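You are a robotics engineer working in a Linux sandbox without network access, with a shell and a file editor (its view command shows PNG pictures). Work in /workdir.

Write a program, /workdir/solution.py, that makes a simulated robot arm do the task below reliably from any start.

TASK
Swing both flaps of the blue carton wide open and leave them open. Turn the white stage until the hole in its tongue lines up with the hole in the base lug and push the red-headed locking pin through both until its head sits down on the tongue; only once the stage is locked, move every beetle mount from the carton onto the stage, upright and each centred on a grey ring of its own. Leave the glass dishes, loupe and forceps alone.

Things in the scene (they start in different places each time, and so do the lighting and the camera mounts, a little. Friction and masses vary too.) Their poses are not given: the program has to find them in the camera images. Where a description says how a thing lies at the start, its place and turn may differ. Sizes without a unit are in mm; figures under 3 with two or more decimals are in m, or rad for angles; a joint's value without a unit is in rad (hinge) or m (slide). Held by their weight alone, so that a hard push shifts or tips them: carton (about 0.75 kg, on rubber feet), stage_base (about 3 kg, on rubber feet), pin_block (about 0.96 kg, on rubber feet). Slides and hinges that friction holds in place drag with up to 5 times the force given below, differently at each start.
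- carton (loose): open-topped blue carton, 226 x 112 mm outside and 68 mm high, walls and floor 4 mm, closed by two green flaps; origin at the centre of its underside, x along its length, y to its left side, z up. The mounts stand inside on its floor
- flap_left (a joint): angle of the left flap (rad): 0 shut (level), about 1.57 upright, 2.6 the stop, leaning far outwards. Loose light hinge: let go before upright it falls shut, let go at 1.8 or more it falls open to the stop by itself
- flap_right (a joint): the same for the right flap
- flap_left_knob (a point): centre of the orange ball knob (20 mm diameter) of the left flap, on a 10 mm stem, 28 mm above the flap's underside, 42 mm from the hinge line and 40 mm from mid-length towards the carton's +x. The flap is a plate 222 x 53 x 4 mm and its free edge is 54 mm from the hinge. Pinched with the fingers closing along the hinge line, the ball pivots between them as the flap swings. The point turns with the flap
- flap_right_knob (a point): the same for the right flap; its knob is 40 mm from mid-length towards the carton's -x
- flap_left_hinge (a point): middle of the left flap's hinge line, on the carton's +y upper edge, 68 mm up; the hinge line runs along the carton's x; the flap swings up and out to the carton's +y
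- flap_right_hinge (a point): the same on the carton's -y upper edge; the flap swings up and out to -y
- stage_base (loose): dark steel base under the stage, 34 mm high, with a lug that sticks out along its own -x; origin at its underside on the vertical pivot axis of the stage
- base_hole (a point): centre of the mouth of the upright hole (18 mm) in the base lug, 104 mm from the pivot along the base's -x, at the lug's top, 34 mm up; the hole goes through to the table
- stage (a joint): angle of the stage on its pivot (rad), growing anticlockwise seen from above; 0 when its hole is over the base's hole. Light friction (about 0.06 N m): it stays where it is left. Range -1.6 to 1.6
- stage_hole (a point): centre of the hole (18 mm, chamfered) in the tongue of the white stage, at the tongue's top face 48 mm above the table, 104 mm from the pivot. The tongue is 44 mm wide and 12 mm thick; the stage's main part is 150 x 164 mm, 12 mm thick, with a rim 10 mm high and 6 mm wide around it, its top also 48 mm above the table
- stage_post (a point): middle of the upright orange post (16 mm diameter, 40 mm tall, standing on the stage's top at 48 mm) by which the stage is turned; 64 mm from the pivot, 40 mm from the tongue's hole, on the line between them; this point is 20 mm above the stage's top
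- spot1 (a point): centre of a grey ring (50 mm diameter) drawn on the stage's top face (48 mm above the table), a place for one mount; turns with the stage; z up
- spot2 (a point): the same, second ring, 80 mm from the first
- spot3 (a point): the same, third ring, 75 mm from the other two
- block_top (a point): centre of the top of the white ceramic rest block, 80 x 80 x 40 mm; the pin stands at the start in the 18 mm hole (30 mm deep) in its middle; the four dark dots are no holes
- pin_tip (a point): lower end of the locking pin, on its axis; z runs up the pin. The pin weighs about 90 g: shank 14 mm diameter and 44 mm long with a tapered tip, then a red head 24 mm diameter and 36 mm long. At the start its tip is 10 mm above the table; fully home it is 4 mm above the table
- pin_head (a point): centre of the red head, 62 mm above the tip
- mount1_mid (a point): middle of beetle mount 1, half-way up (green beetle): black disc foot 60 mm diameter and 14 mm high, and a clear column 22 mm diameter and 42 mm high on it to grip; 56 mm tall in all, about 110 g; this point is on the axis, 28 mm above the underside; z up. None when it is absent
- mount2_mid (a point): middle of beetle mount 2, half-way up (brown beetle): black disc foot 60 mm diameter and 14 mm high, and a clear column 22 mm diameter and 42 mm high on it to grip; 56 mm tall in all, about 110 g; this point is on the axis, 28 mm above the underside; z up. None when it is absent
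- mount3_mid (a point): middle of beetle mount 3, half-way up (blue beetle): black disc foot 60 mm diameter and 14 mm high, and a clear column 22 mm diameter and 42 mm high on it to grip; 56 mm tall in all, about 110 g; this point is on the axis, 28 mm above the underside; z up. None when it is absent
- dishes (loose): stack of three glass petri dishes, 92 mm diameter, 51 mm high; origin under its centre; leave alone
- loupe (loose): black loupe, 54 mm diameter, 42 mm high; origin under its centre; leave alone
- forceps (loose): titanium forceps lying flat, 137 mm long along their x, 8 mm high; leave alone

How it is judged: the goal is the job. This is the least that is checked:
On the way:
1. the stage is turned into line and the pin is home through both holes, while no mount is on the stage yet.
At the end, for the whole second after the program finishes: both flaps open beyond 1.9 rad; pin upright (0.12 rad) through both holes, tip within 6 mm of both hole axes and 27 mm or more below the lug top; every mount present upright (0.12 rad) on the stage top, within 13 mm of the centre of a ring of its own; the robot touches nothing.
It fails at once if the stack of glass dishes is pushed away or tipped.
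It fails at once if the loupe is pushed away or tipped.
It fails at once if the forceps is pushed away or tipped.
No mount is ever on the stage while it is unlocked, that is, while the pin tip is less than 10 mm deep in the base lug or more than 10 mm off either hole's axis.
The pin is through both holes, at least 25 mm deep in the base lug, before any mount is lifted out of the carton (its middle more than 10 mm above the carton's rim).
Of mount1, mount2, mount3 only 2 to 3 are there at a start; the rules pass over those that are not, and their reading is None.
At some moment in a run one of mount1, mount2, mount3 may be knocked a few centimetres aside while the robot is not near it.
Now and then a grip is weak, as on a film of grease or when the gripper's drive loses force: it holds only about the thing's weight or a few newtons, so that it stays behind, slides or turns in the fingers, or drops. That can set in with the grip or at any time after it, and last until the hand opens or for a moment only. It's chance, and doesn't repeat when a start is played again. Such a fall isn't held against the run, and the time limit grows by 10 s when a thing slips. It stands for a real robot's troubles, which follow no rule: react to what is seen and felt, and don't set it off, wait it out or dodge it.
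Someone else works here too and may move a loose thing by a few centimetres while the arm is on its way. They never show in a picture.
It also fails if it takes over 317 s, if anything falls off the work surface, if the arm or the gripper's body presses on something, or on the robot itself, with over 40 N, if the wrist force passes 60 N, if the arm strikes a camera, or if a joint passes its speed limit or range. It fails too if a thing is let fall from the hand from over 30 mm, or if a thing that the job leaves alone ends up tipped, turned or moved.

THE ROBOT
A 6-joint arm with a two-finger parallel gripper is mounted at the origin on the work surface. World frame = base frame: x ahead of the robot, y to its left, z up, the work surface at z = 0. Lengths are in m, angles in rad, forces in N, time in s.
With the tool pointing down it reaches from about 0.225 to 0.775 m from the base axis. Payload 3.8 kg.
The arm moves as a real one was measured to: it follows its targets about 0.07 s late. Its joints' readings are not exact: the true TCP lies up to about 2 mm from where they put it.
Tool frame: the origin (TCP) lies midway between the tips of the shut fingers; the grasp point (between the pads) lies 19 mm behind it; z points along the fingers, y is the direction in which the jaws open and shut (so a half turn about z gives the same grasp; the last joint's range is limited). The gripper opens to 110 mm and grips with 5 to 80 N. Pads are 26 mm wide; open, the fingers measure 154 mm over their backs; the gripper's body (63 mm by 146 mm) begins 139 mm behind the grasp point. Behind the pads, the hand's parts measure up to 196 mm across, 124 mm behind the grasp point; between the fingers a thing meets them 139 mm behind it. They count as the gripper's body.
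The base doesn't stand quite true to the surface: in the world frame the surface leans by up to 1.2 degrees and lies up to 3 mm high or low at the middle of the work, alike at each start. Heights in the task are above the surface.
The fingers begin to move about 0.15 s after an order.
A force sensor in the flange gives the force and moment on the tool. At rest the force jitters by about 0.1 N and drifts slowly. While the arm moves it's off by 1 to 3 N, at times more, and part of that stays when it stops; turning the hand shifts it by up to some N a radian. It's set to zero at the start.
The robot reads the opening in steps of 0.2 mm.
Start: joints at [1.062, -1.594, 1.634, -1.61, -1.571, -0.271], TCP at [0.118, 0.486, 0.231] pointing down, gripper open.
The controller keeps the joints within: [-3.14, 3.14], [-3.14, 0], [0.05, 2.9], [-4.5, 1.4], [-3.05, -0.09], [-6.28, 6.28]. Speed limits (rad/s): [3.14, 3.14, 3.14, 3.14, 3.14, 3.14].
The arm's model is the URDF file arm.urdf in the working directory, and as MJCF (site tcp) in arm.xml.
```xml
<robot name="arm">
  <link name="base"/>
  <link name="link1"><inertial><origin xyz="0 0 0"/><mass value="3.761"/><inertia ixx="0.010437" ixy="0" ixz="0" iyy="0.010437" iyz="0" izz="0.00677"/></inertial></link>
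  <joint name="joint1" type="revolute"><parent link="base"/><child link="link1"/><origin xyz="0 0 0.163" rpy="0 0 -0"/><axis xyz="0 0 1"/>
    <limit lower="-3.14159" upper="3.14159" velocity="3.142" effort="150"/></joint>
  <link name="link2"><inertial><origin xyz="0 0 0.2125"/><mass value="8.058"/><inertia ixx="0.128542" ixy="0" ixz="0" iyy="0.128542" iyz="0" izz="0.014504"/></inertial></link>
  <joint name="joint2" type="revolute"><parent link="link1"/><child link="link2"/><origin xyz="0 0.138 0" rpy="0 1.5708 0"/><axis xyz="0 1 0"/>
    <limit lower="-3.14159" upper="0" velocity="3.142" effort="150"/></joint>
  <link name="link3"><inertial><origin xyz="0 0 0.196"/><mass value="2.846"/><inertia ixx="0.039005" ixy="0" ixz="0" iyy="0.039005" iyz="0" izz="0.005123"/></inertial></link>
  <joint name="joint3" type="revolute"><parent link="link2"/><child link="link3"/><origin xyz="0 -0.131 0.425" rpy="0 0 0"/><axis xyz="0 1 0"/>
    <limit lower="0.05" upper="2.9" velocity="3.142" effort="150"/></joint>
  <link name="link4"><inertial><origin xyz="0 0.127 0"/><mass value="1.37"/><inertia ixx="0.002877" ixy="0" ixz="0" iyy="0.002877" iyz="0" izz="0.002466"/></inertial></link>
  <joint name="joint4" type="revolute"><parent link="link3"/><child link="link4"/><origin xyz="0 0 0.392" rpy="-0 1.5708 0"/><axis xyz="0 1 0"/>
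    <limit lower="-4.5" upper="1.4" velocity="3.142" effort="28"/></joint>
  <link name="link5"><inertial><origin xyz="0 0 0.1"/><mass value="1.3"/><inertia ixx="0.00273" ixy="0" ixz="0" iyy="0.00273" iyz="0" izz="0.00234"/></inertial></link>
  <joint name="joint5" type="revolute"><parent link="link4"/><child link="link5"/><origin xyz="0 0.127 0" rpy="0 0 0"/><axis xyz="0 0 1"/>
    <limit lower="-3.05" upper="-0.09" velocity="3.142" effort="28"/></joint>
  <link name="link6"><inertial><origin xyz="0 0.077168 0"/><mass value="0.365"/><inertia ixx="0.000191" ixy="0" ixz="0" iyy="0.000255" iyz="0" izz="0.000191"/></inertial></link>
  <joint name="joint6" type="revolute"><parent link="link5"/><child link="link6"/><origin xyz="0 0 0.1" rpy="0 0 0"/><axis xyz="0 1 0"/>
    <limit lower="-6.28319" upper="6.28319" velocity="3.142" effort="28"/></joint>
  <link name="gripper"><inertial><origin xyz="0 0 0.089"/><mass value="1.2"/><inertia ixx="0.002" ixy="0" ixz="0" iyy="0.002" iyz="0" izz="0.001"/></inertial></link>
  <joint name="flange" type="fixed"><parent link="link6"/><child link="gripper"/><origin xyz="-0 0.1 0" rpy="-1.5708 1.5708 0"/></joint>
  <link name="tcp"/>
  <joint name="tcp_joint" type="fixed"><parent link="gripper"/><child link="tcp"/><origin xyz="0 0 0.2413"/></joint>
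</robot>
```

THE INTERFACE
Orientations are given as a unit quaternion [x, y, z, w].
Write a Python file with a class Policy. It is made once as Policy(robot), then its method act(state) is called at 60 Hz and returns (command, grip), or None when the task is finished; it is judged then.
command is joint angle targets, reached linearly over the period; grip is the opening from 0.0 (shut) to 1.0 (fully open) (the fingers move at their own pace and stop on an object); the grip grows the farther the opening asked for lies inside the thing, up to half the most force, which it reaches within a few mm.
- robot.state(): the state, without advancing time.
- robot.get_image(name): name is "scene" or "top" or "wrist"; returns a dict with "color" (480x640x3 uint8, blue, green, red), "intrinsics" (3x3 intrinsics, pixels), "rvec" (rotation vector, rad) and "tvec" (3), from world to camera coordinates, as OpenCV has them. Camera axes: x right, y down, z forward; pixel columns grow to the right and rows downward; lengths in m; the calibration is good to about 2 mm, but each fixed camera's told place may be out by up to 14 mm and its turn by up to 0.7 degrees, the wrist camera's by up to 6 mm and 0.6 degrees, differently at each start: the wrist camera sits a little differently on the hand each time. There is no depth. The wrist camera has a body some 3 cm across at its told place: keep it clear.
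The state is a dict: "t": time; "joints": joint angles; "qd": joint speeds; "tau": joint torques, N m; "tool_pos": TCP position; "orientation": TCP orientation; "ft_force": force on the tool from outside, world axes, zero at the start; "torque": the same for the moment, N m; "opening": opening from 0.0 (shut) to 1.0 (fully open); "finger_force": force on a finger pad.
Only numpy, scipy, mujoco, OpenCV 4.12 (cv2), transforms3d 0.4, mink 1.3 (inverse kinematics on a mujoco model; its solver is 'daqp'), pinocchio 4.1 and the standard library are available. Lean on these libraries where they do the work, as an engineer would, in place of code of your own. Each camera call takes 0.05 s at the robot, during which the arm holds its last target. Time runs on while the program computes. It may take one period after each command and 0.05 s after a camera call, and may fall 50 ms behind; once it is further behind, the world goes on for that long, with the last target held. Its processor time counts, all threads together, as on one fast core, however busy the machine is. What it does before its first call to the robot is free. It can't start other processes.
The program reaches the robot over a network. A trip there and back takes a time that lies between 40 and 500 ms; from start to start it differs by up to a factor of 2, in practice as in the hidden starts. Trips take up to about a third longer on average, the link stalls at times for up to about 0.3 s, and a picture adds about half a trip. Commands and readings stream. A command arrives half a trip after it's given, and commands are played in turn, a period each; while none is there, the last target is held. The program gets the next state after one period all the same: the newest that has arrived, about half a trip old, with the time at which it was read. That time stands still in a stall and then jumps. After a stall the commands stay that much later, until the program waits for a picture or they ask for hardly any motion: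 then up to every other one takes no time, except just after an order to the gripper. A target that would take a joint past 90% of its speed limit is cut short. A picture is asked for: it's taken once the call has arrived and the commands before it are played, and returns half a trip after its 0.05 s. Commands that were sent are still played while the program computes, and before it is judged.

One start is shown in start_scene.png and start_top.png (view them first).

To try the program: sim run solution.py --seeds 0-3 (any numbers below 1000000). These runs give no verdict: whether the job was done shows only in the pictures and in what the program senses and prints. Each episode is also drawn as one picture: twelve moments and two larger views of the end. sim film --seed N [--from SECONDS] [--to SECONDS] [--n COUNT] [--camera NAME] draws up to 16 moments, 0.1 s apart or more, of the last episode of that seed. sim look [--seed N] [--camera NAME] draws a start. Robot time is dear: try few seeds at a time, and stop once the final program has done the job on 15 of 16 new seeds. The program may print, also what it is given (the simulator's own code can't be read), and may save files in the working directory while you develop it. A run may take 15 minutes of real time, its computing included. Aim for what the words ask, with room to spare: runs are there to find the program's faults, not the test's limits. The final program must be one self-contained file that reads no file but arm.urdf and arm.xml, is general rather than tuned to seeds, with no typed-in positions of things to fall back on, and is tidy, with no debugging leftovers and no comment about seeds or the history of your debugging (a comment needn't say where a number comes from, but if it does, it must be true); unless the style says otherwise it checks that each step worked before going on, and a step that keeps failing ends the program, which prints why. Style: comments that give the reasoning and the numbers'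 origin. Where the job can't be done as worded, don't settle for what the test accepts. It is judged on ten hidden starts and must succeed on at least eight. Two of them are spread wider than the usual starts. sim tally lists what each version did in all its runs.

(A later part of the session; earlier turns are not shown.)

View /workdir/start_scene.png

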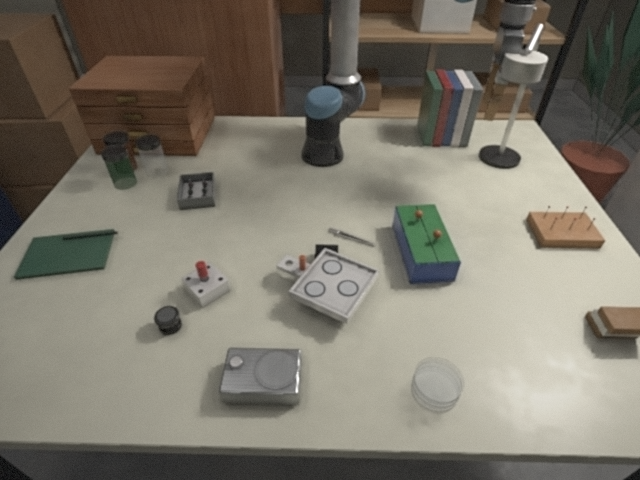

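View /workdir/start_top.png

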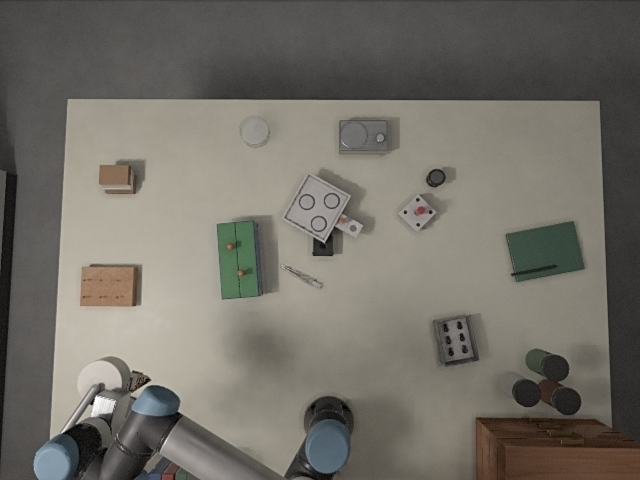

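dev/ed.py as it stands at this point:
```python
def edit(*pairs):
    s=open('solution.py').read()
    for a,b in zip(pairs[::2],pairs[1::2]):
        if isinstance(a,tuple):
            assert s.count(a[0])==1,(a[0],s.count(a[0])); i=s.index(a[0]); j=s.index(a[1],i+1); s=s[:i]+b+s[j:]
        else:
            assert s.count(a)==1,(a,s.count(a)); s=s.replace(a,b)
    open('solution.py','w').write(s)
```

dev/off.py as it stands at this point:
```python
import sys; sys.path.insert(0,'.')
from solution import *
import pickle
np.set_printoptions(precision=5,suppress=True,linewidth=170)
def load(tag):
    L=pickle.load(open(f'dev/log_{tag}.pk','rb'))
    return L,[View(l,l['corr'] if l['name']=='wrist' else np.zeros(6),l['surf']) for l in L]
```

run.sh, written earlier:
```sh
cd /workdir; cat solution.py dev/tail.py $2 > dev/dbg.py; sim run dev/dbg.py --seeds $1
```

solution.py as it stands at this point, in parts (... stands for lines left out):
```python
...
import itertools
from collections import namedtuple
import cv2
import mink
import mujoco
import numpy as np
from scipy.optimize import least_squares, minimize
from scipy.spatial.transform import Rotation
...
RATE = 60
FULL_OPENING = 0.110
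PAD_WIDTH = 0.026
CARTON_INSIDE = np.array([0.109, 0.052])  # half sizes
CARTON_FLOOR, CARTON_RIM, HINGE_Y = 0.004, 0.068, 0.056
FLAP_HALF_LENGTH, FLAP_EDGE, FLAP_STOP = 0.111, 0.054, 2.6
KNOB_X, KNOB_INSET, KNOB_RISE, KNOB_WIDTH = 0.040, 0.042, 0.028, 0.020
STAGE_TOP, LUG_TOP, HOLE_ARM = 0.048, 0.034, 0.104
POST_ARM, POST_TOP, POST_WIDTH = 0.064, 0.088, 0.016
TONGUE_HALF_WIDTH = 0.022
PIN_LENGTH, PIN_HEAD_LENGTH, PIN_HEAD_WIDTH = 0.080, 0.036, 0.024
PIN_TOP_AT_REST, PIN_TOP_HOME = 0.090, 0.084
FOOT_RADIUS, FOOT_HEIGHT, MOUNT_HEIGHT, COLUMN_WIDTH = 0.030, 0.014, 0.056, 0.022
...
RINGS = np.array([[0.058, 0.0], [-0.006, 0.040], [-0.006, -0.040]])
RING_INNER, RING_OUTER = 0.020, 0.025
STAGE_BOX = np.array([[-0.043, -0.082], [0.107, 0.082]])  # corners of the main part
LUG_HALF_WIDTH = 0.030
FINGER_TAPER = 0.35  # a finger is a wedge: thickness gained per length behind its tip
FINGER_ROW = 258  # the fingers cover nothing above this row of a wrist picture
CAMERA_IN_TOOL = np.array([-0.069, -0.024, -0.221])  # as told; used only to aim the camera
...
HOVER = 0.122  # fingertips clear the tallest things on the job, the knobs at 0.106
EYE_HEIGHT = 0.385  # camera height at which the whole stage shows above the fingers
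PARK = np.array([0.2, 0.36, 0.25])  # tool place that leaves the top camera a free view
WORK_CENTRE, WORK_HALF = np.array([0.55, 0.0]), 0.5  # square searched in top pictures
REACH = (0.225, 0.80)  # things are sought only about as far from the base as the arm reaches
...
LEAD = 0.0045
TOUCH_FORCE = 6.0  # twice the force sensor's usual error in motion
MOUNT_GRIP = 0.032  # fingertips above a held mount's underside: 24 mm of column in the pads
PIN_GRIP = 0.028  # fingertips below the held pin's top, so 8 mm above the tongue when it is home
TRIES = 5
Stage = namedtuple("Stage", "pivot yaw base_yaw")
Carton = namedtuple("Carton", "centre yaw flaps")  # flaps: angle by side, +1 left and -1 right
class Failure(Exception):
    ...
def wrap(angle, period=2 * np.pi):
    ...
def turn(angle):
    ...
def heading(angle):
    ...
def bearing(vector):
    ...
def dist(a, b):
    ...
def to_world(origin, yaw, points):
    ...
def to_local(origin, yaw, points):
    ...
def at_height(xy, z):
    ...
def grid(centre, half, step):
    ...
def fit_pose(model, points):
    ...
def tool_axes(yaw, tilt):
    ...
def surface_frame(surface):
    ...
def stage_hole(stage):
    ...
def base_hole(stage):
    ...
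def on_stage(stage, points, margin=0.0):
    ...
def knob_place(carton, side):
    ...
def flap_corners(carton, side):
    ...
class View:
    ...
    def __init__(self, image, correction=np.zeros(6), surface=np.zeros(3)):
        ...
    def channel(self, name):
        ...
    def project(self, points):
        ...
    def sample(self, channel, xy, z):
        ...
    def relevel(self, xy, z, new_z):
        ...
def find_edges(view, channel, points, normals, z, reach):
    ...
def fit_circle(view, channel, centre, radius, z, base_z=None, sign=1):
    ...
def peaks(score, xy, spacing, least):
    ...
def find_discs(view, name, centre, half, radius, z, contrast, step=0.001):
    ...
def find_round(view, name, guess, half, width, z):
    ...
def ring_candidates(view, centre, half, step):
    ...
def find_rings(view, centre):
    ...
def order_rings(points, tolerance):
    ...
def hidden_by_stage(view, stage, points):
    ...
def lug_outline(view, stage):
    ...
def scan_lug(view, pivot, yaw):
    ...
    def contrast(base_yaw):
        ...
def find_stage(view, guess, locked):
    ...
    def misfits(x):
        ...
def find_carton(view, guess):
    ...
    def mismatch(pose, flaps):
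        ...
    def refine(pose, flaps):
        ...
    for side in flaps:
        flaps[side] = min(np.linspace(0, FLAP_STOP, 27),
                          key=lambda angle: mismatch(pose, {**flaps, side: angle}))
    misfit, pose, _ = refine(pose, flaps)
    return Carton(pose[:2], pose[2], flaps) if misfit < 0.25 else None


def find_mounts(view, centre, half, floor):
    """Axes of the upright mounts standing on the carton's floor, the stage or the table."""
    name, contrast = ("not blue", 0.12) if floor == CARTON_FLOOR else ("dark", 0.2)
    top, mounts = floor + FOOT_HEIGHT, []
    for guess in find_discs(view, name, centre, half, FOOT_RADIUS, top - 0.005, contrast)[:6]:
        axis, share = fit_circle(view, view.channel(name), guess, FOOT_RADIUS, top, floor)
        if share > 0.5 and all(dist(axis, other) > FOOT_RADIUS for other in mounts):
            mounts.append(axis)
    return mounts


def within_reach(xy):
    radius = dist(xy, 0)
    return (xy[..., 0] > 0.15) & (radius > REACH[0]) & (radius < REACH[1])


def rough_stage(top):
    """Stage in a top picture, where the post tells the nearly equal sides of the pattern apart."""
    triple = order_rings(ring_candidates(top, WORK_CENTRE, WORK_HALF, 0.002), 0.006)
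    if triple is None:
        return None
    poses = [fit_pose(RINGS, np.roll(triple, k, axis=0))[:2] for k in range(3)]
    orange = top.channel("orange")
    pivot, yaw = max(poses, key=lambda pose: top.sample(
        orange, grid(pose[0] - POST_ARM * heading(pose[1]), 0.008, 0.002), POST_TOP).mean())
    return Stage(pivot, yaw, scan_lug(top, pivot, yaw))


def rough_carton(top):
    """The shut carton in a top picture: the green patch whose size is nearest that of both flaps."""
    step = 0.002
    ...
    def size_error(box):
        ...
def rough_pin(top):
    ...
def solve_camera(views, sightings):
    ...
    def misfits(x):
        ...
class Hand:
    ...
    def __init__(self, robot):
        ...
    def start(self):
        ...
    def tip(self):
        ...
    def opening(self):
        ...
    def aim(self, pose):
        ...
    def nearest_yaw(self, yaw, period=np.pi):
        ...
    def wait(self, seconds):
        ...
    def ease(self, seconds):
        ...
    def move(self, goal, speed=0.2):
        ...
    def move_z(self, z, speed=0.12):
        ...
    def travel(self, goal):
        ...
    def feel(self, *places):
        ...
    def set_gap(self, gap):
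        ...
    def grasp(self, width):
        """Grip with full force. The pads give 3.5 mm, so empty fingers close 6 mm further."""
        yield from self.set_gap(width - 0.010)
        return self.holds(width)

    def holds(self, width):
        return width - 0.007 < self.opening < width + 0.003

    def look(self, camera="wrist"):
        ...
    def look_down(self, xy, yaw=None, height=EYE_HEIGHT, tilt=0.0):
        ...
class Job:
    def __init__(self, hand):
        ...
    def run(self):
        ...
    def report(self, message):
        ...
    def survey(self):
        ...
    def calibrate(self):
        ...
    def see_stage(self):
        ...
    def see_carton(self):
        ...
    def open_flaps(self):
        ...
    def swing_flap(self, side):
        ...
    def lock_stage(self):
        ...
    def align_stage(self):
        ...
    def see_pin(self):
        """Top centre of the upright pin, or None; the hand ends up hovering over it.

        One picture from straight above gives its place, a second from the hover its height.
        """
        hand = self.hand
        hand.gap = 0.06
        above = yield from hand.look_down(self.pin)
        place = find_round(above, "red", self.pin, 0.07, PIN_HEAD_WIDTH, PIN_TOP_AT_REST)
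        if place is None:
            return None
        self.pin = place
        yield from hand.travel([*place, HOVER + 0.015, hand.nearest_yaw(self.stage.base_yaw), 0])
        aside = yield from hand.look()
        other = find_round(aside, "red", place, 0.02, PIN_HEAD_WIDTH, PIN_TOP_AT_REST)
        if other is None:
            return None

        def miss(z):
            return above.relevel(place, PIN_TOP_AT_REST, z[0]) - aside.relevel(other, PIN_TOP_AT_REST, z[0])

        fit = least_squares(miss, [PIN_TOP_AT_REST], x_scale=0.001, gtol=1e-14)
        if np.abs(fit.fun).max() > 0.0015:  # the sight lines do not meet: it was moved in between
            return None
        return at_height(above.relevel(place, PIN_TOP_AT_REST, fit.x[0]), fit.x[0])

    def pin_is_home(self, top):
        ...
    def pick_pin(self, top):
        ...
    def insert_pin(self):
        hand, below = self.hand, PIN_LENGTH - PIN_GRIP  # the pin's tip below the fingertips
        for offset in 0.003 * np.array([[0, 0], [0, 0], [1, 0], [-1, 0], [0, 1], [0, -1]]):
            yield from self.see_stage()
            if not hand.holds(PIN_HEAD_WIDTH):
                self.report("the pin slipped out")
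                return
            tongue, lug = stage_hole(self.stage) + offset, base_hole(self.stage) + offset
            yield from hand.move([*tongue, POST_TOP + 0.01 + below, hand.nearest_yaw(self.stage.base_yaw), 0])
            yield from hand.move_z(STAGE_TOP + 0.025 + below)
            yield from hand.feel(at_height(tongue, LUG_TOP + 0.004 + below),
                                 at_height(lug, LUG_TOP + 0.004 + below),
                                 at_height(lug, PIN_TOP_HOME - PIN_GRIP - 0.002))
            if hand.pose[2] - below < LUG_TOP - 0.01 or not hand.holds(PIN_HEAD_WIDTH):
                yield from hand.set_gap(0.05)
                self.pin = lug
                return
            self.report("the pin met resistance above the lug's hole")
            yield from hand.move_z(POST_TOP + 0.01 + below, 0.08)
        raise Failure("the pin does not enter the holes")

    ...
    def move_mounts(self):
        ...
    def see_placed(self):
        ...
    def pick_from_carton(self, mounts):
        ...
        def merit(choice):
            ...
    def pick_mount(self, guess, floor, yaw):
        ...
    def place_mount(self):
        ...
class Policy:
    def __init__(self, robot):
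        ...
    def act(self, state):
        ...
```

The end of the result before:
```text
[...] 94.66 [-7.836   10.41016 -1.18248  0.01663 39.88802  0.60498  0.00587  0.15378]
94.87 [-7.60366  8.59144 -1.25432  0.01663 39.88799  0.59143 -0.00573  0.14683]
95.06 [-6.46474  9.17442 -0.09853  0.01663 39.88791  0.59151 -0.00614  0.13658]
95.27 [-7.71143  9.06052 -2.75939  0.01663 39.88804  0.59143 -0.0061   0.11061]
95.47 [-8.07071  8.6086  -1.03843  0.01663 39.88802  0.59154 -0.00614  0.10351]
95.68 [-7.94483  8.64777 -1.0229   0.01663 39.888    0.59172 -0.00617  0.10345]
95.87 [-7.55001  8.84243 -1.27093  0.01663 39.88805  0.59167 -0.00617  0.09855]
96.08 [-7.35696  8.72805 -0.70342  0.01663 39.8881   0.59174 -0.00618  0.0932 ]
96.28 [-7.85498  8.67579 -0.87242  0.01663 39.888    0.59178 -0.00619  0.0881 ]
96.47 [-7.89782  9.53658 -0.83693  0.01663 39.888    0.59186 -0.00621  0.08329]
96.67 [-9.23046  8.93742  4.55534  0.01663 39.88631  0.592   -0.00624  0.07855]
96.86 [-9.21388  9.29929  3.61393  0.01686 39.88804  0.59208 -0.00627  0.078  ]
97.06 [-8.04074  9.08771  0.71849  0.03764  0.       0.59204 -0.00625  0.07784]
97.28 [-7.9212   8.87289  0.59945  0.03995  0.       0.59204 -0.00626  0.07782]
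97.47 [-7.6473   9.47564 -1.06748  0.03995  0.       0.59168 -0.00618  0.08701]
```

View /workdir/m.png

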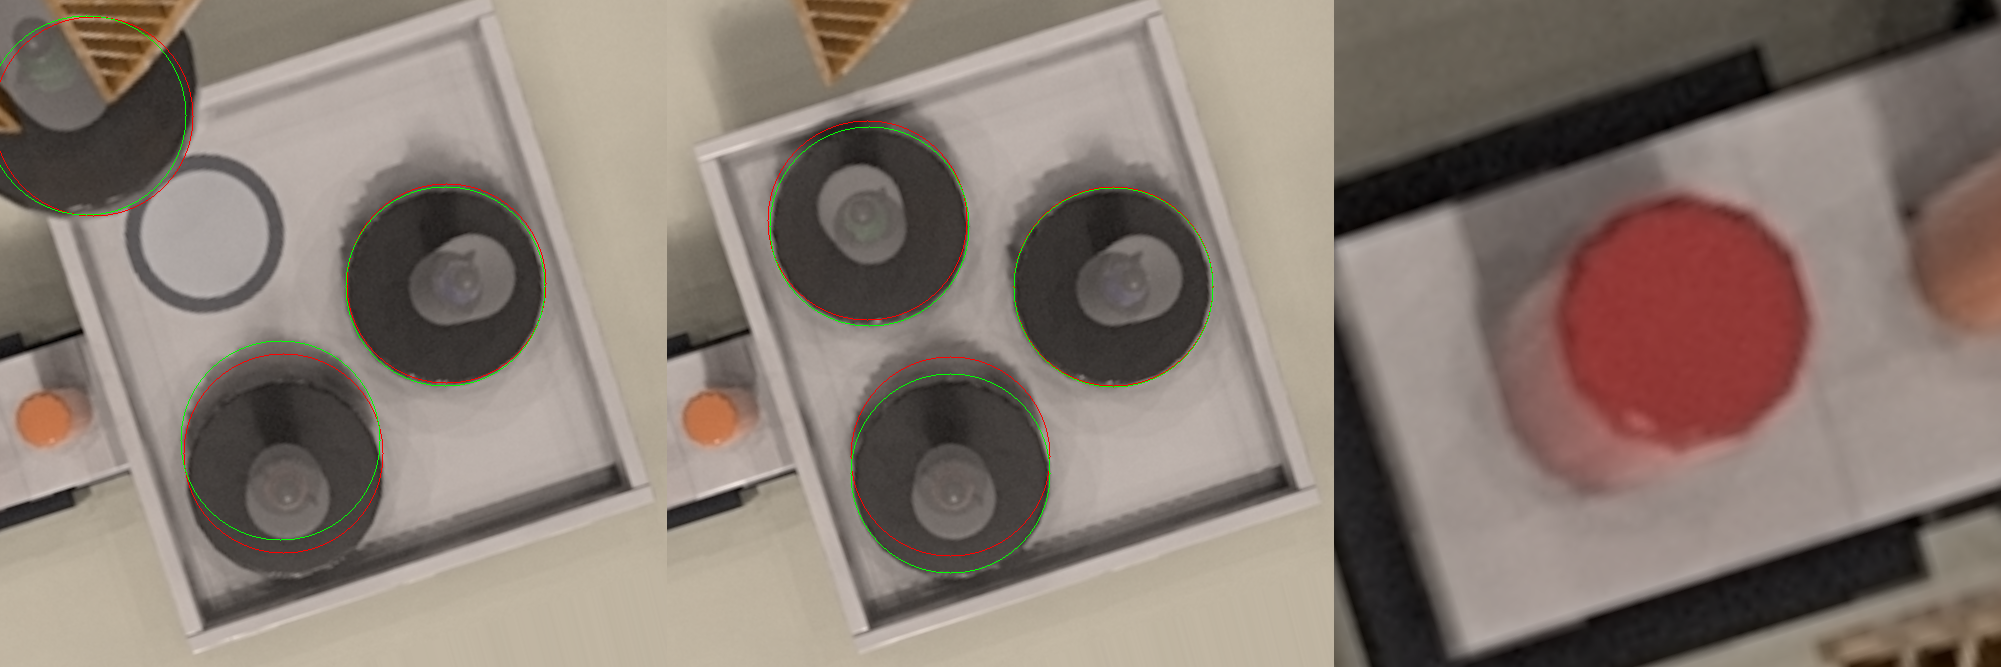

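```bash
cd /workdir; cat > dev/e2.py <<'E'
from ed import edit
edit(('def find_mounts','def within_reach'),'''def find_mounts(view, centre, half, floor):
    """Axes of the upright mounts standing on the carton's floor, the stage or the table.

    Each direction round a foot's outline casts one capped vote, so that the whole faint outline
    of a foot outvotes the strong but partial one of its shadow.
    """
    channel = view.channel("not blue" if floor == CARTON_FLOOR else "dark")
    step, top = 0.001, floor + FOOT_HEIGHT
    n = round(FOOT_RADIUS / step)
    xy = grid(centre, half + FOOT_RADIUS, step)
    slopes = np.dstack(np.gradient(cv2.GaussianBlur(view.sample(channel, xy, top), (0, 0), 1.0))[::-1])
    normals, size = heading(np.linspace(0, 2 * np.pi, 48, endpoint=False)), len(xy) - 2 * n
    votes = np.zeros((size, size))
    for normal, (column, row) in zip(normals, n + np.rint(n * normals).astype(int)):
        fall = -slopes[row:row + size, column:column + size] @ normal
        votes += np.clip(fall / 0.04, 0, 1) / len(normals)
    fits = [fit_circle(view, channel, guess, FOOT_RADIUS, top, floor)
            for guess in peaks(votes, xy[n:-n, n:-n], 9, 0.45)[:12]]
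    mounts = []
    for axis, share in sorted(fits, key=lambda fit: -fit[1]):
        if share > 0.55 and all(dist(axis, other) > 1.8 * FOOT_RADIUS for other in mounts):
            mounts.append(axis)
    return mounts


''',
'''        above = yield from hand.look_down(self.pin)
''','''        yaw = hand.nearest_yaw(self.stage.base_yaw)  # the same for both, so that their errors cancel
        above = yield from hand.look_down(self.pin, yaw)
''','HOVER + 0.015, hand.nearest_yaw(self.stage.base_yaw), 0]','HOVER + 0.015, yaw, 0]',
'PIN_TOP_HOME - PIN_GRIP - 0.002','PIN_TOP_HOME - PIN_GRIP - 0.004',
'''The pads give 3.5 mm, so empty fingers close 6 mm further."""
        yield from self.set_gap(width - 0.010)''','''The pads give 3 to 5.5 mm; empty fingers close well beyond that."""
        yield from self.set_gap(width - 0.012)''','width - 0.007 <','width - 0.009 <')
E
python3 dev/e2.py; cat > dev/t7.py <<'E'
from off import *
import time
L,V=load(97172)
for i in (24,27,30,32): t=time.time(); print(i,find_mounts(V[i],(.68,-.08),.09,.048),time.time()-t)
for i in (22,23,25,26,28,29,31): print(i,find_mounts(V[i],(.48,.357),.1,.004))
E
python3 dev/t7.py;  time sh dev/run.sh 3-8
```

```text
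24 [] 0.13066363334655762
27 [array([ 0.71378, -0.09402])] 0.07181072235107422
30 [array([ 0.71376, -0.09392])] 0.06682705879211426
32 [array([ 0.71381, -0.09379]), array([ 0.64067, -0.11204]), array([ 0.66515, -0.03645])] 0.07941150665283203
22 [array([0.41318, 0.34606]), array([0.53731, 0.38364]), array([0.47894, 0.36758])]
23 [array([0.53732, 0.38381]), array([0.47766, 0.36726]), array([0.41198, 0.34576])]
25 [array([0.47871, 0.36766]), array([0.41322, 0.34605])]
26 [array([0.47855, 0.36795]), array([0.41271, 0.34605])]
28 [array([0.41366, 0.34589])]
29 [array([0.41298, 0.34633])]
31 []
seed 3: ran (108.28 s, 0.66 s of it while the program computed)
  peaks (forces smoothed over 0.04 s; joint_speed as a share of its limit): {'wrist_N': 18.23, 'joint_speed': 0.67}; upsets: ['stage_base was moved 25 mm at 2.9 s', 'mount3 knocked at 32.3 s']
  printed:
    14 s: opening the left flap
    24 s: opening the right flap
    35 s: turning the stage by -0.985 rad
    52 s: picking up the pin
    72 s: the stage is locked
    74 s: picking up a mount
    89 s: picking up a mount
    done: flaps open, stage locked, every mount on a ring
    log 67606 surface [-0.0086  0.0123 -0.0025]
seed 4: ran (144.24 s, 1.19 s of it while the program computed)
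  peaks (forces smoothed over 0.04 s; joint_speed as a share of its limit): {'wrist_N': 18.57, 'joint_speed': 0.6}
  printed:
    15 s: opening the left flap
    25 s: opening the right flap
    37 s: turning the stage by -1.098 rad
    52 s: picking up the pin
    63 s: picking up the pin
    84 s: the stage is locked
    86 s: picking up a mount
    94 s: picking up a mount
    109 s: picking up a mount
    124 s: picking up a mount
    done: flaps open, stage locked, every mount on a ring
    log 82712 surface [-0.0082  0.0119 -0.0036]
seed 5: ran (128.82 s, 0.8 s of it while the program computed)
  peaks (forces smoothed over 0.04 s; joint_speed as a share of its limit): {'wrist_N': 18.78, 'joint_speed': 0.63}; upsets: ['mount3 knocked at 54.3 s']
  printed:
    15 s: opening the left flap
    24 s: opening the right flap
    36 s: turning the stage by -0.442 rad
    46 s: turning the stage by 0.014 rad
    58 s: picking up the pin
    78 s: the stage is locked
    80 s: picking up a mount
    95 s: picking up a mount
    110 s: picking up a mount
    done: flaps open, stage locked, every mount on a ring
    log 74406 surface [-0.008   0.0118 -0.0021]
seed 6: ran (126.07 s, 1.4 s of it while the program computed)
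  peaks (forces smoothed over 0.04 s; joint_speed as a share of its limit): {'wrist_N': 22.65, 'joint_speed': 0.69}; upsets: ['mount1 knocked at 23.9 s']
  printed:
    16 s: opening the left flap
    25 s: opening the right flap
    37 s: turning the stage by -0.943 rad
    52 s: picking up the pin
    72 s: the stage is locked
    74 s: picking up a mount
    89 s: picking up a mount
    104 s: picking up a mount
    done: flaps open, stage locked, every mount on a ring
    log 88284 surface [-0.0081  0.0119 -0.0024]
seed 7: ran (123.82 s, 0.48 s of it while the program computed)
  peaks (forces smoothed over 0.04 s; joint_speed as a share of its limit): {'wrist_N': 21.65, 'joint_speed': 0.71}; upsets: ['mount2 knocked at 34.2 s']
  printed:
    16 s: opening the left flap
    25 s: opening the right flap
    38 s: turning the stage by -1.037 rad
    51 s: turning the stage by 0.010 rad
    64 s: picking up the pin
    84 s: the stage is locked
    87 s: picking up a mount
    102 s: picking up a mount
    done: flaps open, stage locked, every mount on a ring
    log 84945 surface [-0.0081  0.0118 -0.0025]
seed 8: ran (131.92 s, 0.98 s of it while the program computed)
  peaks (forces smoothed over 0.04 s; joint_speed as a share of its limit): {'wrist_N': 18.7, 'joint_speed': 0.63}; upsets: ['mount3 knocked at 15.1 s', 'stage_base was moved 16 mm at 36.2 s']
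  printed:
    15 s: opening the left flap
    25 s: opening the right flap
    37 s: turning the stage by -0.488 rad
    48 s: turning the stage by 0.010 rad
    61 s: picking up the pin
    80 s: the stage is locked
    82 s: picking up a mount
    97 s: picking up a mount
    112 s: picking up a mount
    done: flaps open, stage locked, every mount on a ring
    log 84214 surface [-0.0081  0.0118 -0.0034]
seed 3 drawn, picture: /workdir/pics/film_13_3.png
seed 4 drawn, picture: /workdir/pics/film_13_4.png
seed 5 drawn, picture: /workdir/pics/film_13_5.png
seed 6 drawn, picture: /workdir/pics/film_13_6.png
seed 7 drawn, picture: /workdir/pics/film_13_7.png
seed 8 drawn, picture: /workdir/pics/film_13_8.png
6 run

real	5m58.309s
user	0m0.041s
sys	0m0.019s
```

```bash
cd /workdir; cat > dev/fin.py <<'E'
import pickle,cv2,numpy as np,sys
ims=[]
for t in sys.argv[1:]:
    L=pickle.load(open(f'dev/log_{t}.pk','rb')); ims.append(cv2.putText(L[-1]['color'][:290,90:570].copy(),t,(5,20),0,.7,(0,255,255),2))
while len(ims)%4: ims.append(ims[0]*0)
cv2.imwrite('m.png',np.vstack([np.hstack(ims[i:i+4]) for i in range(0,len(ims),4)]))
E
python3 dev/fin.py 67606 82712 74406 88284 84945 84214; sed -n '/picking up the pin/,$p' dev/txt_82712; grep -h -E "see_pin|solve_cam|feel False" dev/txt_{67606,74406,88284,84945,84214} | cut -c1-190; for t in 67606 82712 74406 88284 84945 84214; do tail -2 dev/txt_$t; done
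python3 - <<'E'
import numpy as np
np.set_printoptions(precision=4,suppress=True,linewidth=170)
T=np.load('dev/tr_82712.npy')
for a,b in((54.5,58.5),(89,92.5)):
  for r in T[(T[:,0]>a)&(T[:,0]<b)][::10]: print(r[0].round(2),r[7:16])
E
```

View /workdir/m.png

```text
  [51.8 #16] ** picking up the pin
  [54.7 #16] feel True pose [ 0.375  -0.2138  0.0597 -3.3713  0.    ] open 0.0600 ff 0.0
  [55.8 #16] grasp True pose [ 0.375  -0.2138  0.0597 -3.3713  0.    ] open 0.0231 ff 2.4
  [59.8 #17] find_round [ 0.5893 -0.0581]
  [59.8 #17] find_stage ([ 0.6512 -0.0729], -0.2336, -0.2298)
  [62.3 #18] find_round [ 0.375  -0.2139]
  [63.3 #19] find_round [ 0.3754 -0.2142]
  [63.3 #19] see_pin [ 0.375  -0.2138  0.088 ] pose [ 0.375  -0.2139  0.137  -3.3714  0.    ] open 0.0600 ff 0.0
  [63.3 #19] ** picking up the pin
  [66.3 #19] feel True pose [ 0.375  -0.2138  0.06   -3.3714  0.    ] open 0.0600 ff 0.0
  [67.1 #19] grasp True pose [ 0.375  -0.2138  0.06   -3.3714  0.    ] open 0.0194 ff 40.0
  [70.0 #20] find_round [ 0.5897 -0.0581]
  [70.0 #20] find_stage ([ 0.6514 -0.0728], -0.2334, -0.2288)
  [77.8 #20] feel False pose [ 0.5501 -0.0493  0.0537 -3.3704  0.    ] open 0.0194 ff 40.0
  [80.8 #21] find_round [ 0.5889 -0.0578]
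  [80.8 #21] find_stage ([ 0.6511 -0.0729], -0.2340, -0.2294)
  [82.9 #22] find_round [ 0.5502 -0.0494]
  [83.9 #23] find_round [ 0.5519 -0.0508]
  [83.9 #23] see_pin [ 0.5502 -0.0494  0.0814] pose [ 0.5502 -0.0494  0.137  -3.371   0.    ] open 0.0600 ff 0.0
  [83.9 #23] ** the stage is locked
  [85.8 #24] find_carton ([0.6324 0.2024], -0.3919, [2.6000, 2.6000])
  [85.8 #24] find_mounts [[0.6975 0.1744], [0.5663 0.2177], [0.6367 0.2048]]
  [85.8 #24] ** picking up a mount
  [87.0 #25] find_mounts [[0.5665 0.2169]]
  [90.4 #25] feel True pose [ 0.5664  0.2173  0.036  -2.2689  0.    ] open 0.0339 ff 0.0
  [91.4 #25] grasp True pose [ 0.5664  0.2173  0.036  -2.2689  0.    ] open 0.0194 ff 9.1
  [94.1 #26] find_carton ([0.6325 0.1997], -0.3944, [2.6000, 2.6000])
  [94.1 #26] find_mounts [[0.5659 0.2178], [0.6977 0.1741], [0.6369 0.205 ]]
  [94.1 #26] ** picking up a mount
  [95.2 #27] find_mounts [[0.5662 0.2171]]
  [98.6 #27] feel True pose [ 0.566   0.2174  0.036  -2.2689  0.    ] open 0.0339 ff 0.0
  [99.4 #27] grasp True pose [ 0.566   0.2174  0.036  -2.2689  0.    ] open 0.0166 ff 40.0
  [102.8 #28] find_round [ 0.5511 -0.0494]
  [102.8 #28] find_round [ 0.5893 -0.0579]
  [102.8 #28] find_stage ([ 0.6514 -0.0728], -0.2342, -0.2292)
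  [102.8 #28] find_mounts []
  [106.6 #28] feel False pose [ 0.7078 -0.0863  0.0807 -1.8002  0.    ] open 0.0166 ff 40.0
  [109.3 #29] find_carton ([0.6339 0.2011], -0.3946, [2.6000, 2.6000])
  [109.3 #29] find_mounts [[0.6978 0.1743], [0.6368 0.2047]]
  [109.3 #29] ** picking up a mount
  [110.5 #30] find_mounts [[0.6368 0.204 ]]
  [114.1 #30] feel True pose [ 0.6368  0.2044  0.036  -2.618   0.    ] open 0.0339 ff 0.0
  [114.9 #30] grasp True pose [ 0.6368  0.2044  0.036  -2.618   0.    ] open 0.0166 ff 40.0
  [118.2 #31] find_round [ 0.5511 -0.0494]
  [118.2 #31] find_round [ 0.5894 -0.0578]
  [118.2 #31] find_stage ([ 0.6513 -0.0728], -0.2358, -0.2285)
  [118.2 #31] find_mounts [[ 0.7082 -0.0858]]
  [122.0 #31] feel False pose [ 0.6548 -0.0325  0.0804 -1.8     0.    ] open 0.0166 ff 40.0
  [124.3 #32] find_carton ([0.6332 0.201 ], -0.3912, [2.5000, 2.6000])
  [124.3 #32] find_mounts [[0.6979 0.1741]]
  [124.3 #32] ** picking up a mount
  [125.6 #33] find_mounts [[0.6975 0.1738]]
  [129.5 #33] feel True pose [ 0.6977  0.1739  0.036  -2.2689  0.    ] open 0.0339 ff 0.0
  [130.2 #33] grasp True pose [ 0.6977  0.1739  0.036  -2.2689  0.    ] open 0.0166 ff 40.0
  [133.5 #34] find_round [ 0.5511 -0.0494]
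  [133.5 #34] find_round [ 0.5898 -0.0581]
  [133.5 #34] find_stage ([ 0.652  -0.0731], -0.2370, -0.2303)
  [133.5 #34] find_mounts [[ 0.6553 -0.0323], [ 0.7082 -0.0857]]
  [137.2 #34] feel False pose [ 0.6368 -0.1106  0.0804 -1.7993  0.    ] open 0.0166 ff 40.0
  [139.9 #35] find_carton ([0.6327 0.2021], -0.3936, [2.6000, 2.6000])
  [139.9 #35] find_mounts []
  [141.8 #36] find_round [ 0.5512 -0.0494]
  [141.8 #36] find_round [ 0.5897 -0.0581]
  [141.8 #36] find_stage ([ 0.652  -0.0728], -0.2317, -0.2272)
  [141.8 #36] find_mounts [[ 0.7081 -0.0858], [ 0.6553 -0.0323], [ 0.6373 -0.1103]]
  [12.1 #6] solve_camera ([-0.     -0.0012  0.0013  0.0022  0.0007 -0.0021], [[ 0.5918  0.0631  0.0466] [ 0.5177  0.049   0.0457] [ 0.5721 -0.0097  0.0465]], 0.2847)
  [51.8 #16] see_pin [ 0.522  -0.383   0.0888] pose [ 0.522  -0.383   0.137  -3.3806  0.    ] open 0.0600 ff 0.0
  [66.0 #17] feel False pose [ 0.4487  0.0482  0.0534 -3.3812  0.    ] open 0.0210 ff 40.0
  [72.0 #20] see_pin [0.4486 0.048  0.0809] pose [ 0.4486  0.048   0.137  -3.3812  0.    ] open 0.0600 ff 0.0
  [85.8 #23] feel False pose [ 0.6061  0.0096  0.0808 -4.952   0.    ] open 0.0187 ff 40.0
  [101.6 #26] feel False pose [ 0.5542  0.0635  0.0807 -4.9521  0.    ] open 0.0187 ff 40.0
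  [12.6 #6] solve_camera ([-0.0007  0.0035 -0.0023 -0.0005 -0.0036 -0.0085], [[ 0.6446 -0.1031  0.0479] [ 0.5763 -0.071   0.047 ] [ 0.5858 -0.1504  0.0473]], 0.3122)
  [58.4 #18] see_pin [ 0.6219 -0.3531  0.0884] pose [ 0.6219 -0.3531  0.137  -3.4611  0.    ] open 0.0600 ff 0.0
  [72.0 #19] feel False pose [ 0.489  -0.0775  0.0533 -3.4604  0.    ] open 0.0210 ff 40.0
  [77.9 #22] see_pin [ 0.489  -0.0777  0.0814] pose [ 0.4889 -0.0777  0.137  -3.4616  0.    ] open 0.0600 ff 0.0
  [91.5 #25] feel False pose [ 0.6426 -0.1284  0.0811 -5.0324  0.    ] open 0.0187 ff 40.0
  [107.1 #28] feel False pose [ 0.5944 -0.0704  0.081  -5.0325  0.    ] open 0.0187 ff 40.0
  [121.4 #31] feel False pose [ 0.5688 -0.1461  0.0809 -5.0324  0.    ] open 0.0187 ff 40.0
  [12.6 #6] solve_camera ([-0.0013 -0.002   0.0031  0.0033 -0.0014 -0.0004], [[ 0.628  -0.0361  0.0474] [ 0.5552 -0.0558  0.0466] [ 0.6138 -0.1102  0.0474]], 0.2753)
  [52.4 #16] see_pin [ 0.4805 -0.2671  0.0885] pose [ 0.4805 -0.2671  0.137  -3.2614  0.    ] open 0.0600 ff 0.0
  [65.8 #17] feel False pose [ 0.486  -0.0662  0.0538 -0.1204  0.    ] open 0.0208 ff 40.0
  [71.7 #20] see_pin [ 0.4866 -0.0661  0.0811] pose [ 0.4865 -0.0662  0.137  -0.1207  0.    ] open 0.0600 ff 0.0
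  [85.9 #23] feel False pose [ 0.6469 -0.0859  0.081  -1.6915  0.    ] open 0.0187 ff 40.0
  [101.1 #26] feel False pose [ 0.5883 -0.0383  0.0809 -1.6902  0.    ] open 0.0187 ff 40.0
  [117.9 #29] feel False pose [ 0.5782 -0.1178  0.0812 -4.8327  0.    ] open 0.0187 ff 40.0
  [12.8 #6] solve_camera ([ 0.0034 -0.0007  0.0002  0.0064 -0.0078  0.0015], [[ 0.5508 -0.0639  0.0466] [ 0.4932 -0.1127  0.0461] [ 0.5694 -0.137   0.047 ]], 0.2830)
  [64.4 #18] see_pin [ 0.4422 -0.3079  0.0882] pose [ 0.4423 -0.308   0.137  -2.9174  0.    ] open 0.0600 ff 0.0
  [78.3 #19] feel False pose [ 0.4322 -0.1425  0.0537 -2.9176  0.    ] open 0.0210 ff 40.0
  [84.3 #22] see_pin [ 0.4323 -0.1428  0.0812] pose [ 0.4323 -0.1429  0.137  -2.9177  0.    ] open 0.0600 ff 0.0
  [116.0 #28] feel False pose [ 0.5188 -0.0818  0.0806 -1.3473  0.    ] open 0.0166 ff 40.0
  [12.6 #6] solve_camera ([ 0.0032 -0.0026 -0.0002  0.0017 -0.0077 -0.0097], [[ 0.6778 -0.0407  0.048 ] [ 0.6033 -0.0284  0.0471] [ 0.6341 -0.1022  0.0477]], 0.3234)
  [60.9 #19] see_pin [ 0.4926 -0.2844  0.0882] pose [ 0.4926 -0.2845  0.137  -3.2318  0.    ] open 0.0600 ff 0.0
  [74.3 #20] feel False pose [ 0.5302 -0.0409  0.0537 -3.232   0.    ] open 0.0208 ff 40.0
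  [80.1 #23] see_pin [ 0.5302 -0.0406  0.0806] pose [ 0.5301 -0.0405  0.137  -6.3735  0.    ] open 0.0600 ff 0.0
  [94.1 #26] feel False pose [ 0.6916 -0.0555  0.0809 -4.8027  0.    ] open 0.0187 ff 40.0
  [109.2 #29] feel False pose [ 0.6314 -0.0099  0.0809 -4.8029  0.    ] open 0.0187 ff 40.0
  [124.5 #32] feel False pose [ 0.6242 -0.0896  0.0809 -4.8028  0.    ] open 0.0187 ff 40.0
  [106.1 #28] find_stage ([0.5501 0.0233], -0.2515, -0.2403)
  [106.1 #28] find_mounts [[0.6058 0.0089], [0.554  0.0629]]
  [141.8 #36] find_stage ([ 0.652  -0.0728], -0.2317, -0.2272)
  [141.8 #36] find_mounts [[ 0.7081 -0.0858], [ 0.6553 -0.0323], [ 0.6373 -0.1103]]
  [126.7 #33] find_stage ([ 0.588  -0.1105], -0.3217, -0.3213)
  [126.7 #33] find_mounts [[ 0.6423 -0.1288], [ 0.5687 -0.1465], [ 0.5937 -0.071 ]]
  [123.9 #31] find_stage ([ 0.5899 -0.079 ], -0.1232, -0.1199)
  [123.9 #31] find_mounts [[ 0.6468 -0.0858], [ 0.5882 -0.0388], [ 0.5783 -0.1182]]
  [121.5 #30] find_stage ([ 0.534  -0.1193], 0.2266, 0.2230)
  [121.5 #30] find_mounts [[ 0.5191 -0.082 ], [ 0.5906 -0.106 ]]
  [129.8 #34] find_stage ([ 0.6343 -0.0506], -0.0940, -0.0928)
  [129.8 #34] find_mounts [[ 0.6312 -0.0105], [ 0.6915 -0.0553], [ 0.6242 -0.0897]]
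54.52 [ 1.1144  6.006  -0.1108  0.06    0.      0.3742 -0.2135  0.0603  0.06  ]
54.66 [ 1.18    6.6462  0.7003  0.06    0.      0.3742 -0.2135  0.0577  0.06  ]
54.86 [ 1.3223  6.6766  0.3979  0.06    0.      0.3742 -0.2135  0.0567  0.012 ]
55.02 [ 1.3492  6.5976  0.4552  0.0584  0.      0.3742 -0.2135  0.0568  0.012 ]
55.19 [ 1.4116  6.9704  0.5688  0.021  39.9992  0.3742 -0.2135  0.0567  0.012 ]
55.35 [ 1.1745  6.807   0.639   0.0217  9.018   0.3742 -0.2135  0.0567  0.012 ]
55.5 [ 1.1318  6.5378  0.5962  0.0231  2.4233  0.3742 -0.2135  0.0567  0.012 ]
55.68 [ 1.2385  6.8088  0.4559  0.0231  2.4121  0.3742 -0.2135  0.0568  0.012 ]
55.85 [ 1.2821  6.7943  0.4736  0.0231  2.4121  0.3742 -0.2135  0.0567  0.012 ]
56.02 [ 1.0533  6.7512  0.097   0.0231  2.4118  0.3742 -0.2135  0.0569  0.012 ]
56.18 [ 1.92    6.1603 -0.9922  0.0229  2.4113  0.374  -0.2134  0.0614  0.012 ]
56.3 [ 0.9627  6.4908 -1.8851  0.0226  2.4094  0.374  -0.2134  0.0699  0.012 ]
56.52 [ 1.275   5.9774  0.223   0.0134  0.      0.3741 -0.2137  0.0884  0.012 ]
56.69 [ 1.1751  5.6184 -1.9366  0.012   0.      0.3735 -0.2131  0.0958  0.012 ]
56.86 [ 1.944   5.8477 -0.2682  0.012   0.      0.3735 -0.2134  0.1168  0.012 ]
57.02 [ 1.3561  5.3281  0.2736  0.012   0.      0.3734 -0.2133  0.1337  0.05  ]
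57.17 [ 0.9417  5.6118  0.6042  0.012   0.      0.3733 -0.2133  0.144   0.05  ]
57.34 [ 1.5713  5.9709 -0.5331  0.012   0.      0.3732 -0.2133  0.1471  0.05  ]
57.52 [ 1.7411  6.0027 -0.8272  0.0446  0.      0.3732 -0.2132  0.147   0.05  ]
57.68 [ 1.5037  6.1265 -0.6804  0.0499  0.      0.3731 -0.2132  0.147   0.045 ]
57.85 [ 1.7504  6.0798 -0.5994  0.0499  0.      0.3732 -0.2132  0.147   0.045 ]
58.02 [ 1.0349  5.7325 -0.235   0.0499  0.      0.3742 -0.2125  0.1471  0.045 ]
58.16 [ 0.1825  5.1004 -0.6685  0.0455  0.      0.3818 -0.2077  0.1475  0.045 ]
58.35 [ 2.2205  5.6149 -1.0654  0.045   0.      0.4055 -0.1925  0.1488  0.045 ]
89.01 [-0.2369  1.5071  0.5052  0.0339  0.      0.5656  0.2176  0.061   0.034 ]
89.17 [-0.2308  1.7873  0.5719  0.0339  0.      0.5656  0.2176  0.058   0.034 ]
89.31 [-0.5115  1.8017  0.4547  0.0339  0.      0.5657  0.2175  0.0556  0.034 ]
89.48 [-0.4916  1.8777  0.0398  0.0339  0.      0.5657  0.2175  0.0518  0.034 ]
89.66 [-0.1971  2.0159 -0.4532  0.0339  0.      0.5658  0.2175  0.0486  0.034 ]
89.84 [-0.2641  2.4301  0.6442  0.0339  0.      0.5658  0.2175  0.0453  0.034 ]
89.99 [-0.0196  2.1184  0.3636  0.0339  0.      0.5658  0.2175  0.0424  0.034 ]
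90.18 [-0.7094  2.072   0.0773  0.0339  0.      0.5659  0.2175  0.039   0.034 ]
90.33 [-0.521   2.1327  0.1182  0.0339  0.      0.5659  0.2175  0.036   0.034 ]
90.51 [-0.396   2.0179 -0.1387  0.0339  0.      0.5659  0.2175  0.0337  0.01  ]
90.68 [-0.515   2.1171 -0.0056  0.0339  0.      0.5659  0.2175  0.0338  0.01  ]
90.84 [-0.5084  2.2173 -0.0323  0.0166 40.003   0.5659  0.2175  0.0338  0.01  ]
90.99 [-0.53    2.0919 -0.3423  0.0187 13.9658  0.5659  0.2175  0.0338  0.01  ]
91.17 [-0.6248  2.0278 -0.1042  0.0194  9.1177  0.5659  0.2175  0.0338  0.01  ]
91.34 [-0.1983  2.0537 -0.415   0.0194  9.1137  0.5659  0.2175  0.0338  0.01  ]
91.5 [-0.3225  2.1484 -0.2219  0.0194  9.1137  0.5659  0.2175  0.0337  0.01  ]
91.66 [-0.8401  1.8043 -1.4411  0.0194  9.1128  0.5658  0.2174  0.0342  0.01  ]
91.83 [ 0.1956  2.0131 -1.4035  0.0189  9.1115  0.5657  0.2175  0.0403  0.01  ]
92.0 [-0.7277  1.8102 -2.0265  0.0164  9.0321  0.5655  0.2175  0.0526  0.01  ]
92.18 [ 0.0753  1.4762 -1.8304  0.0102  0.      0.5654  0.2176  0.0716  0.01  ]
92.34 [-0.5514  2.059  -0.444   0.0099  0.      0.5652  0.2177  0.0923  0.01  ]
```

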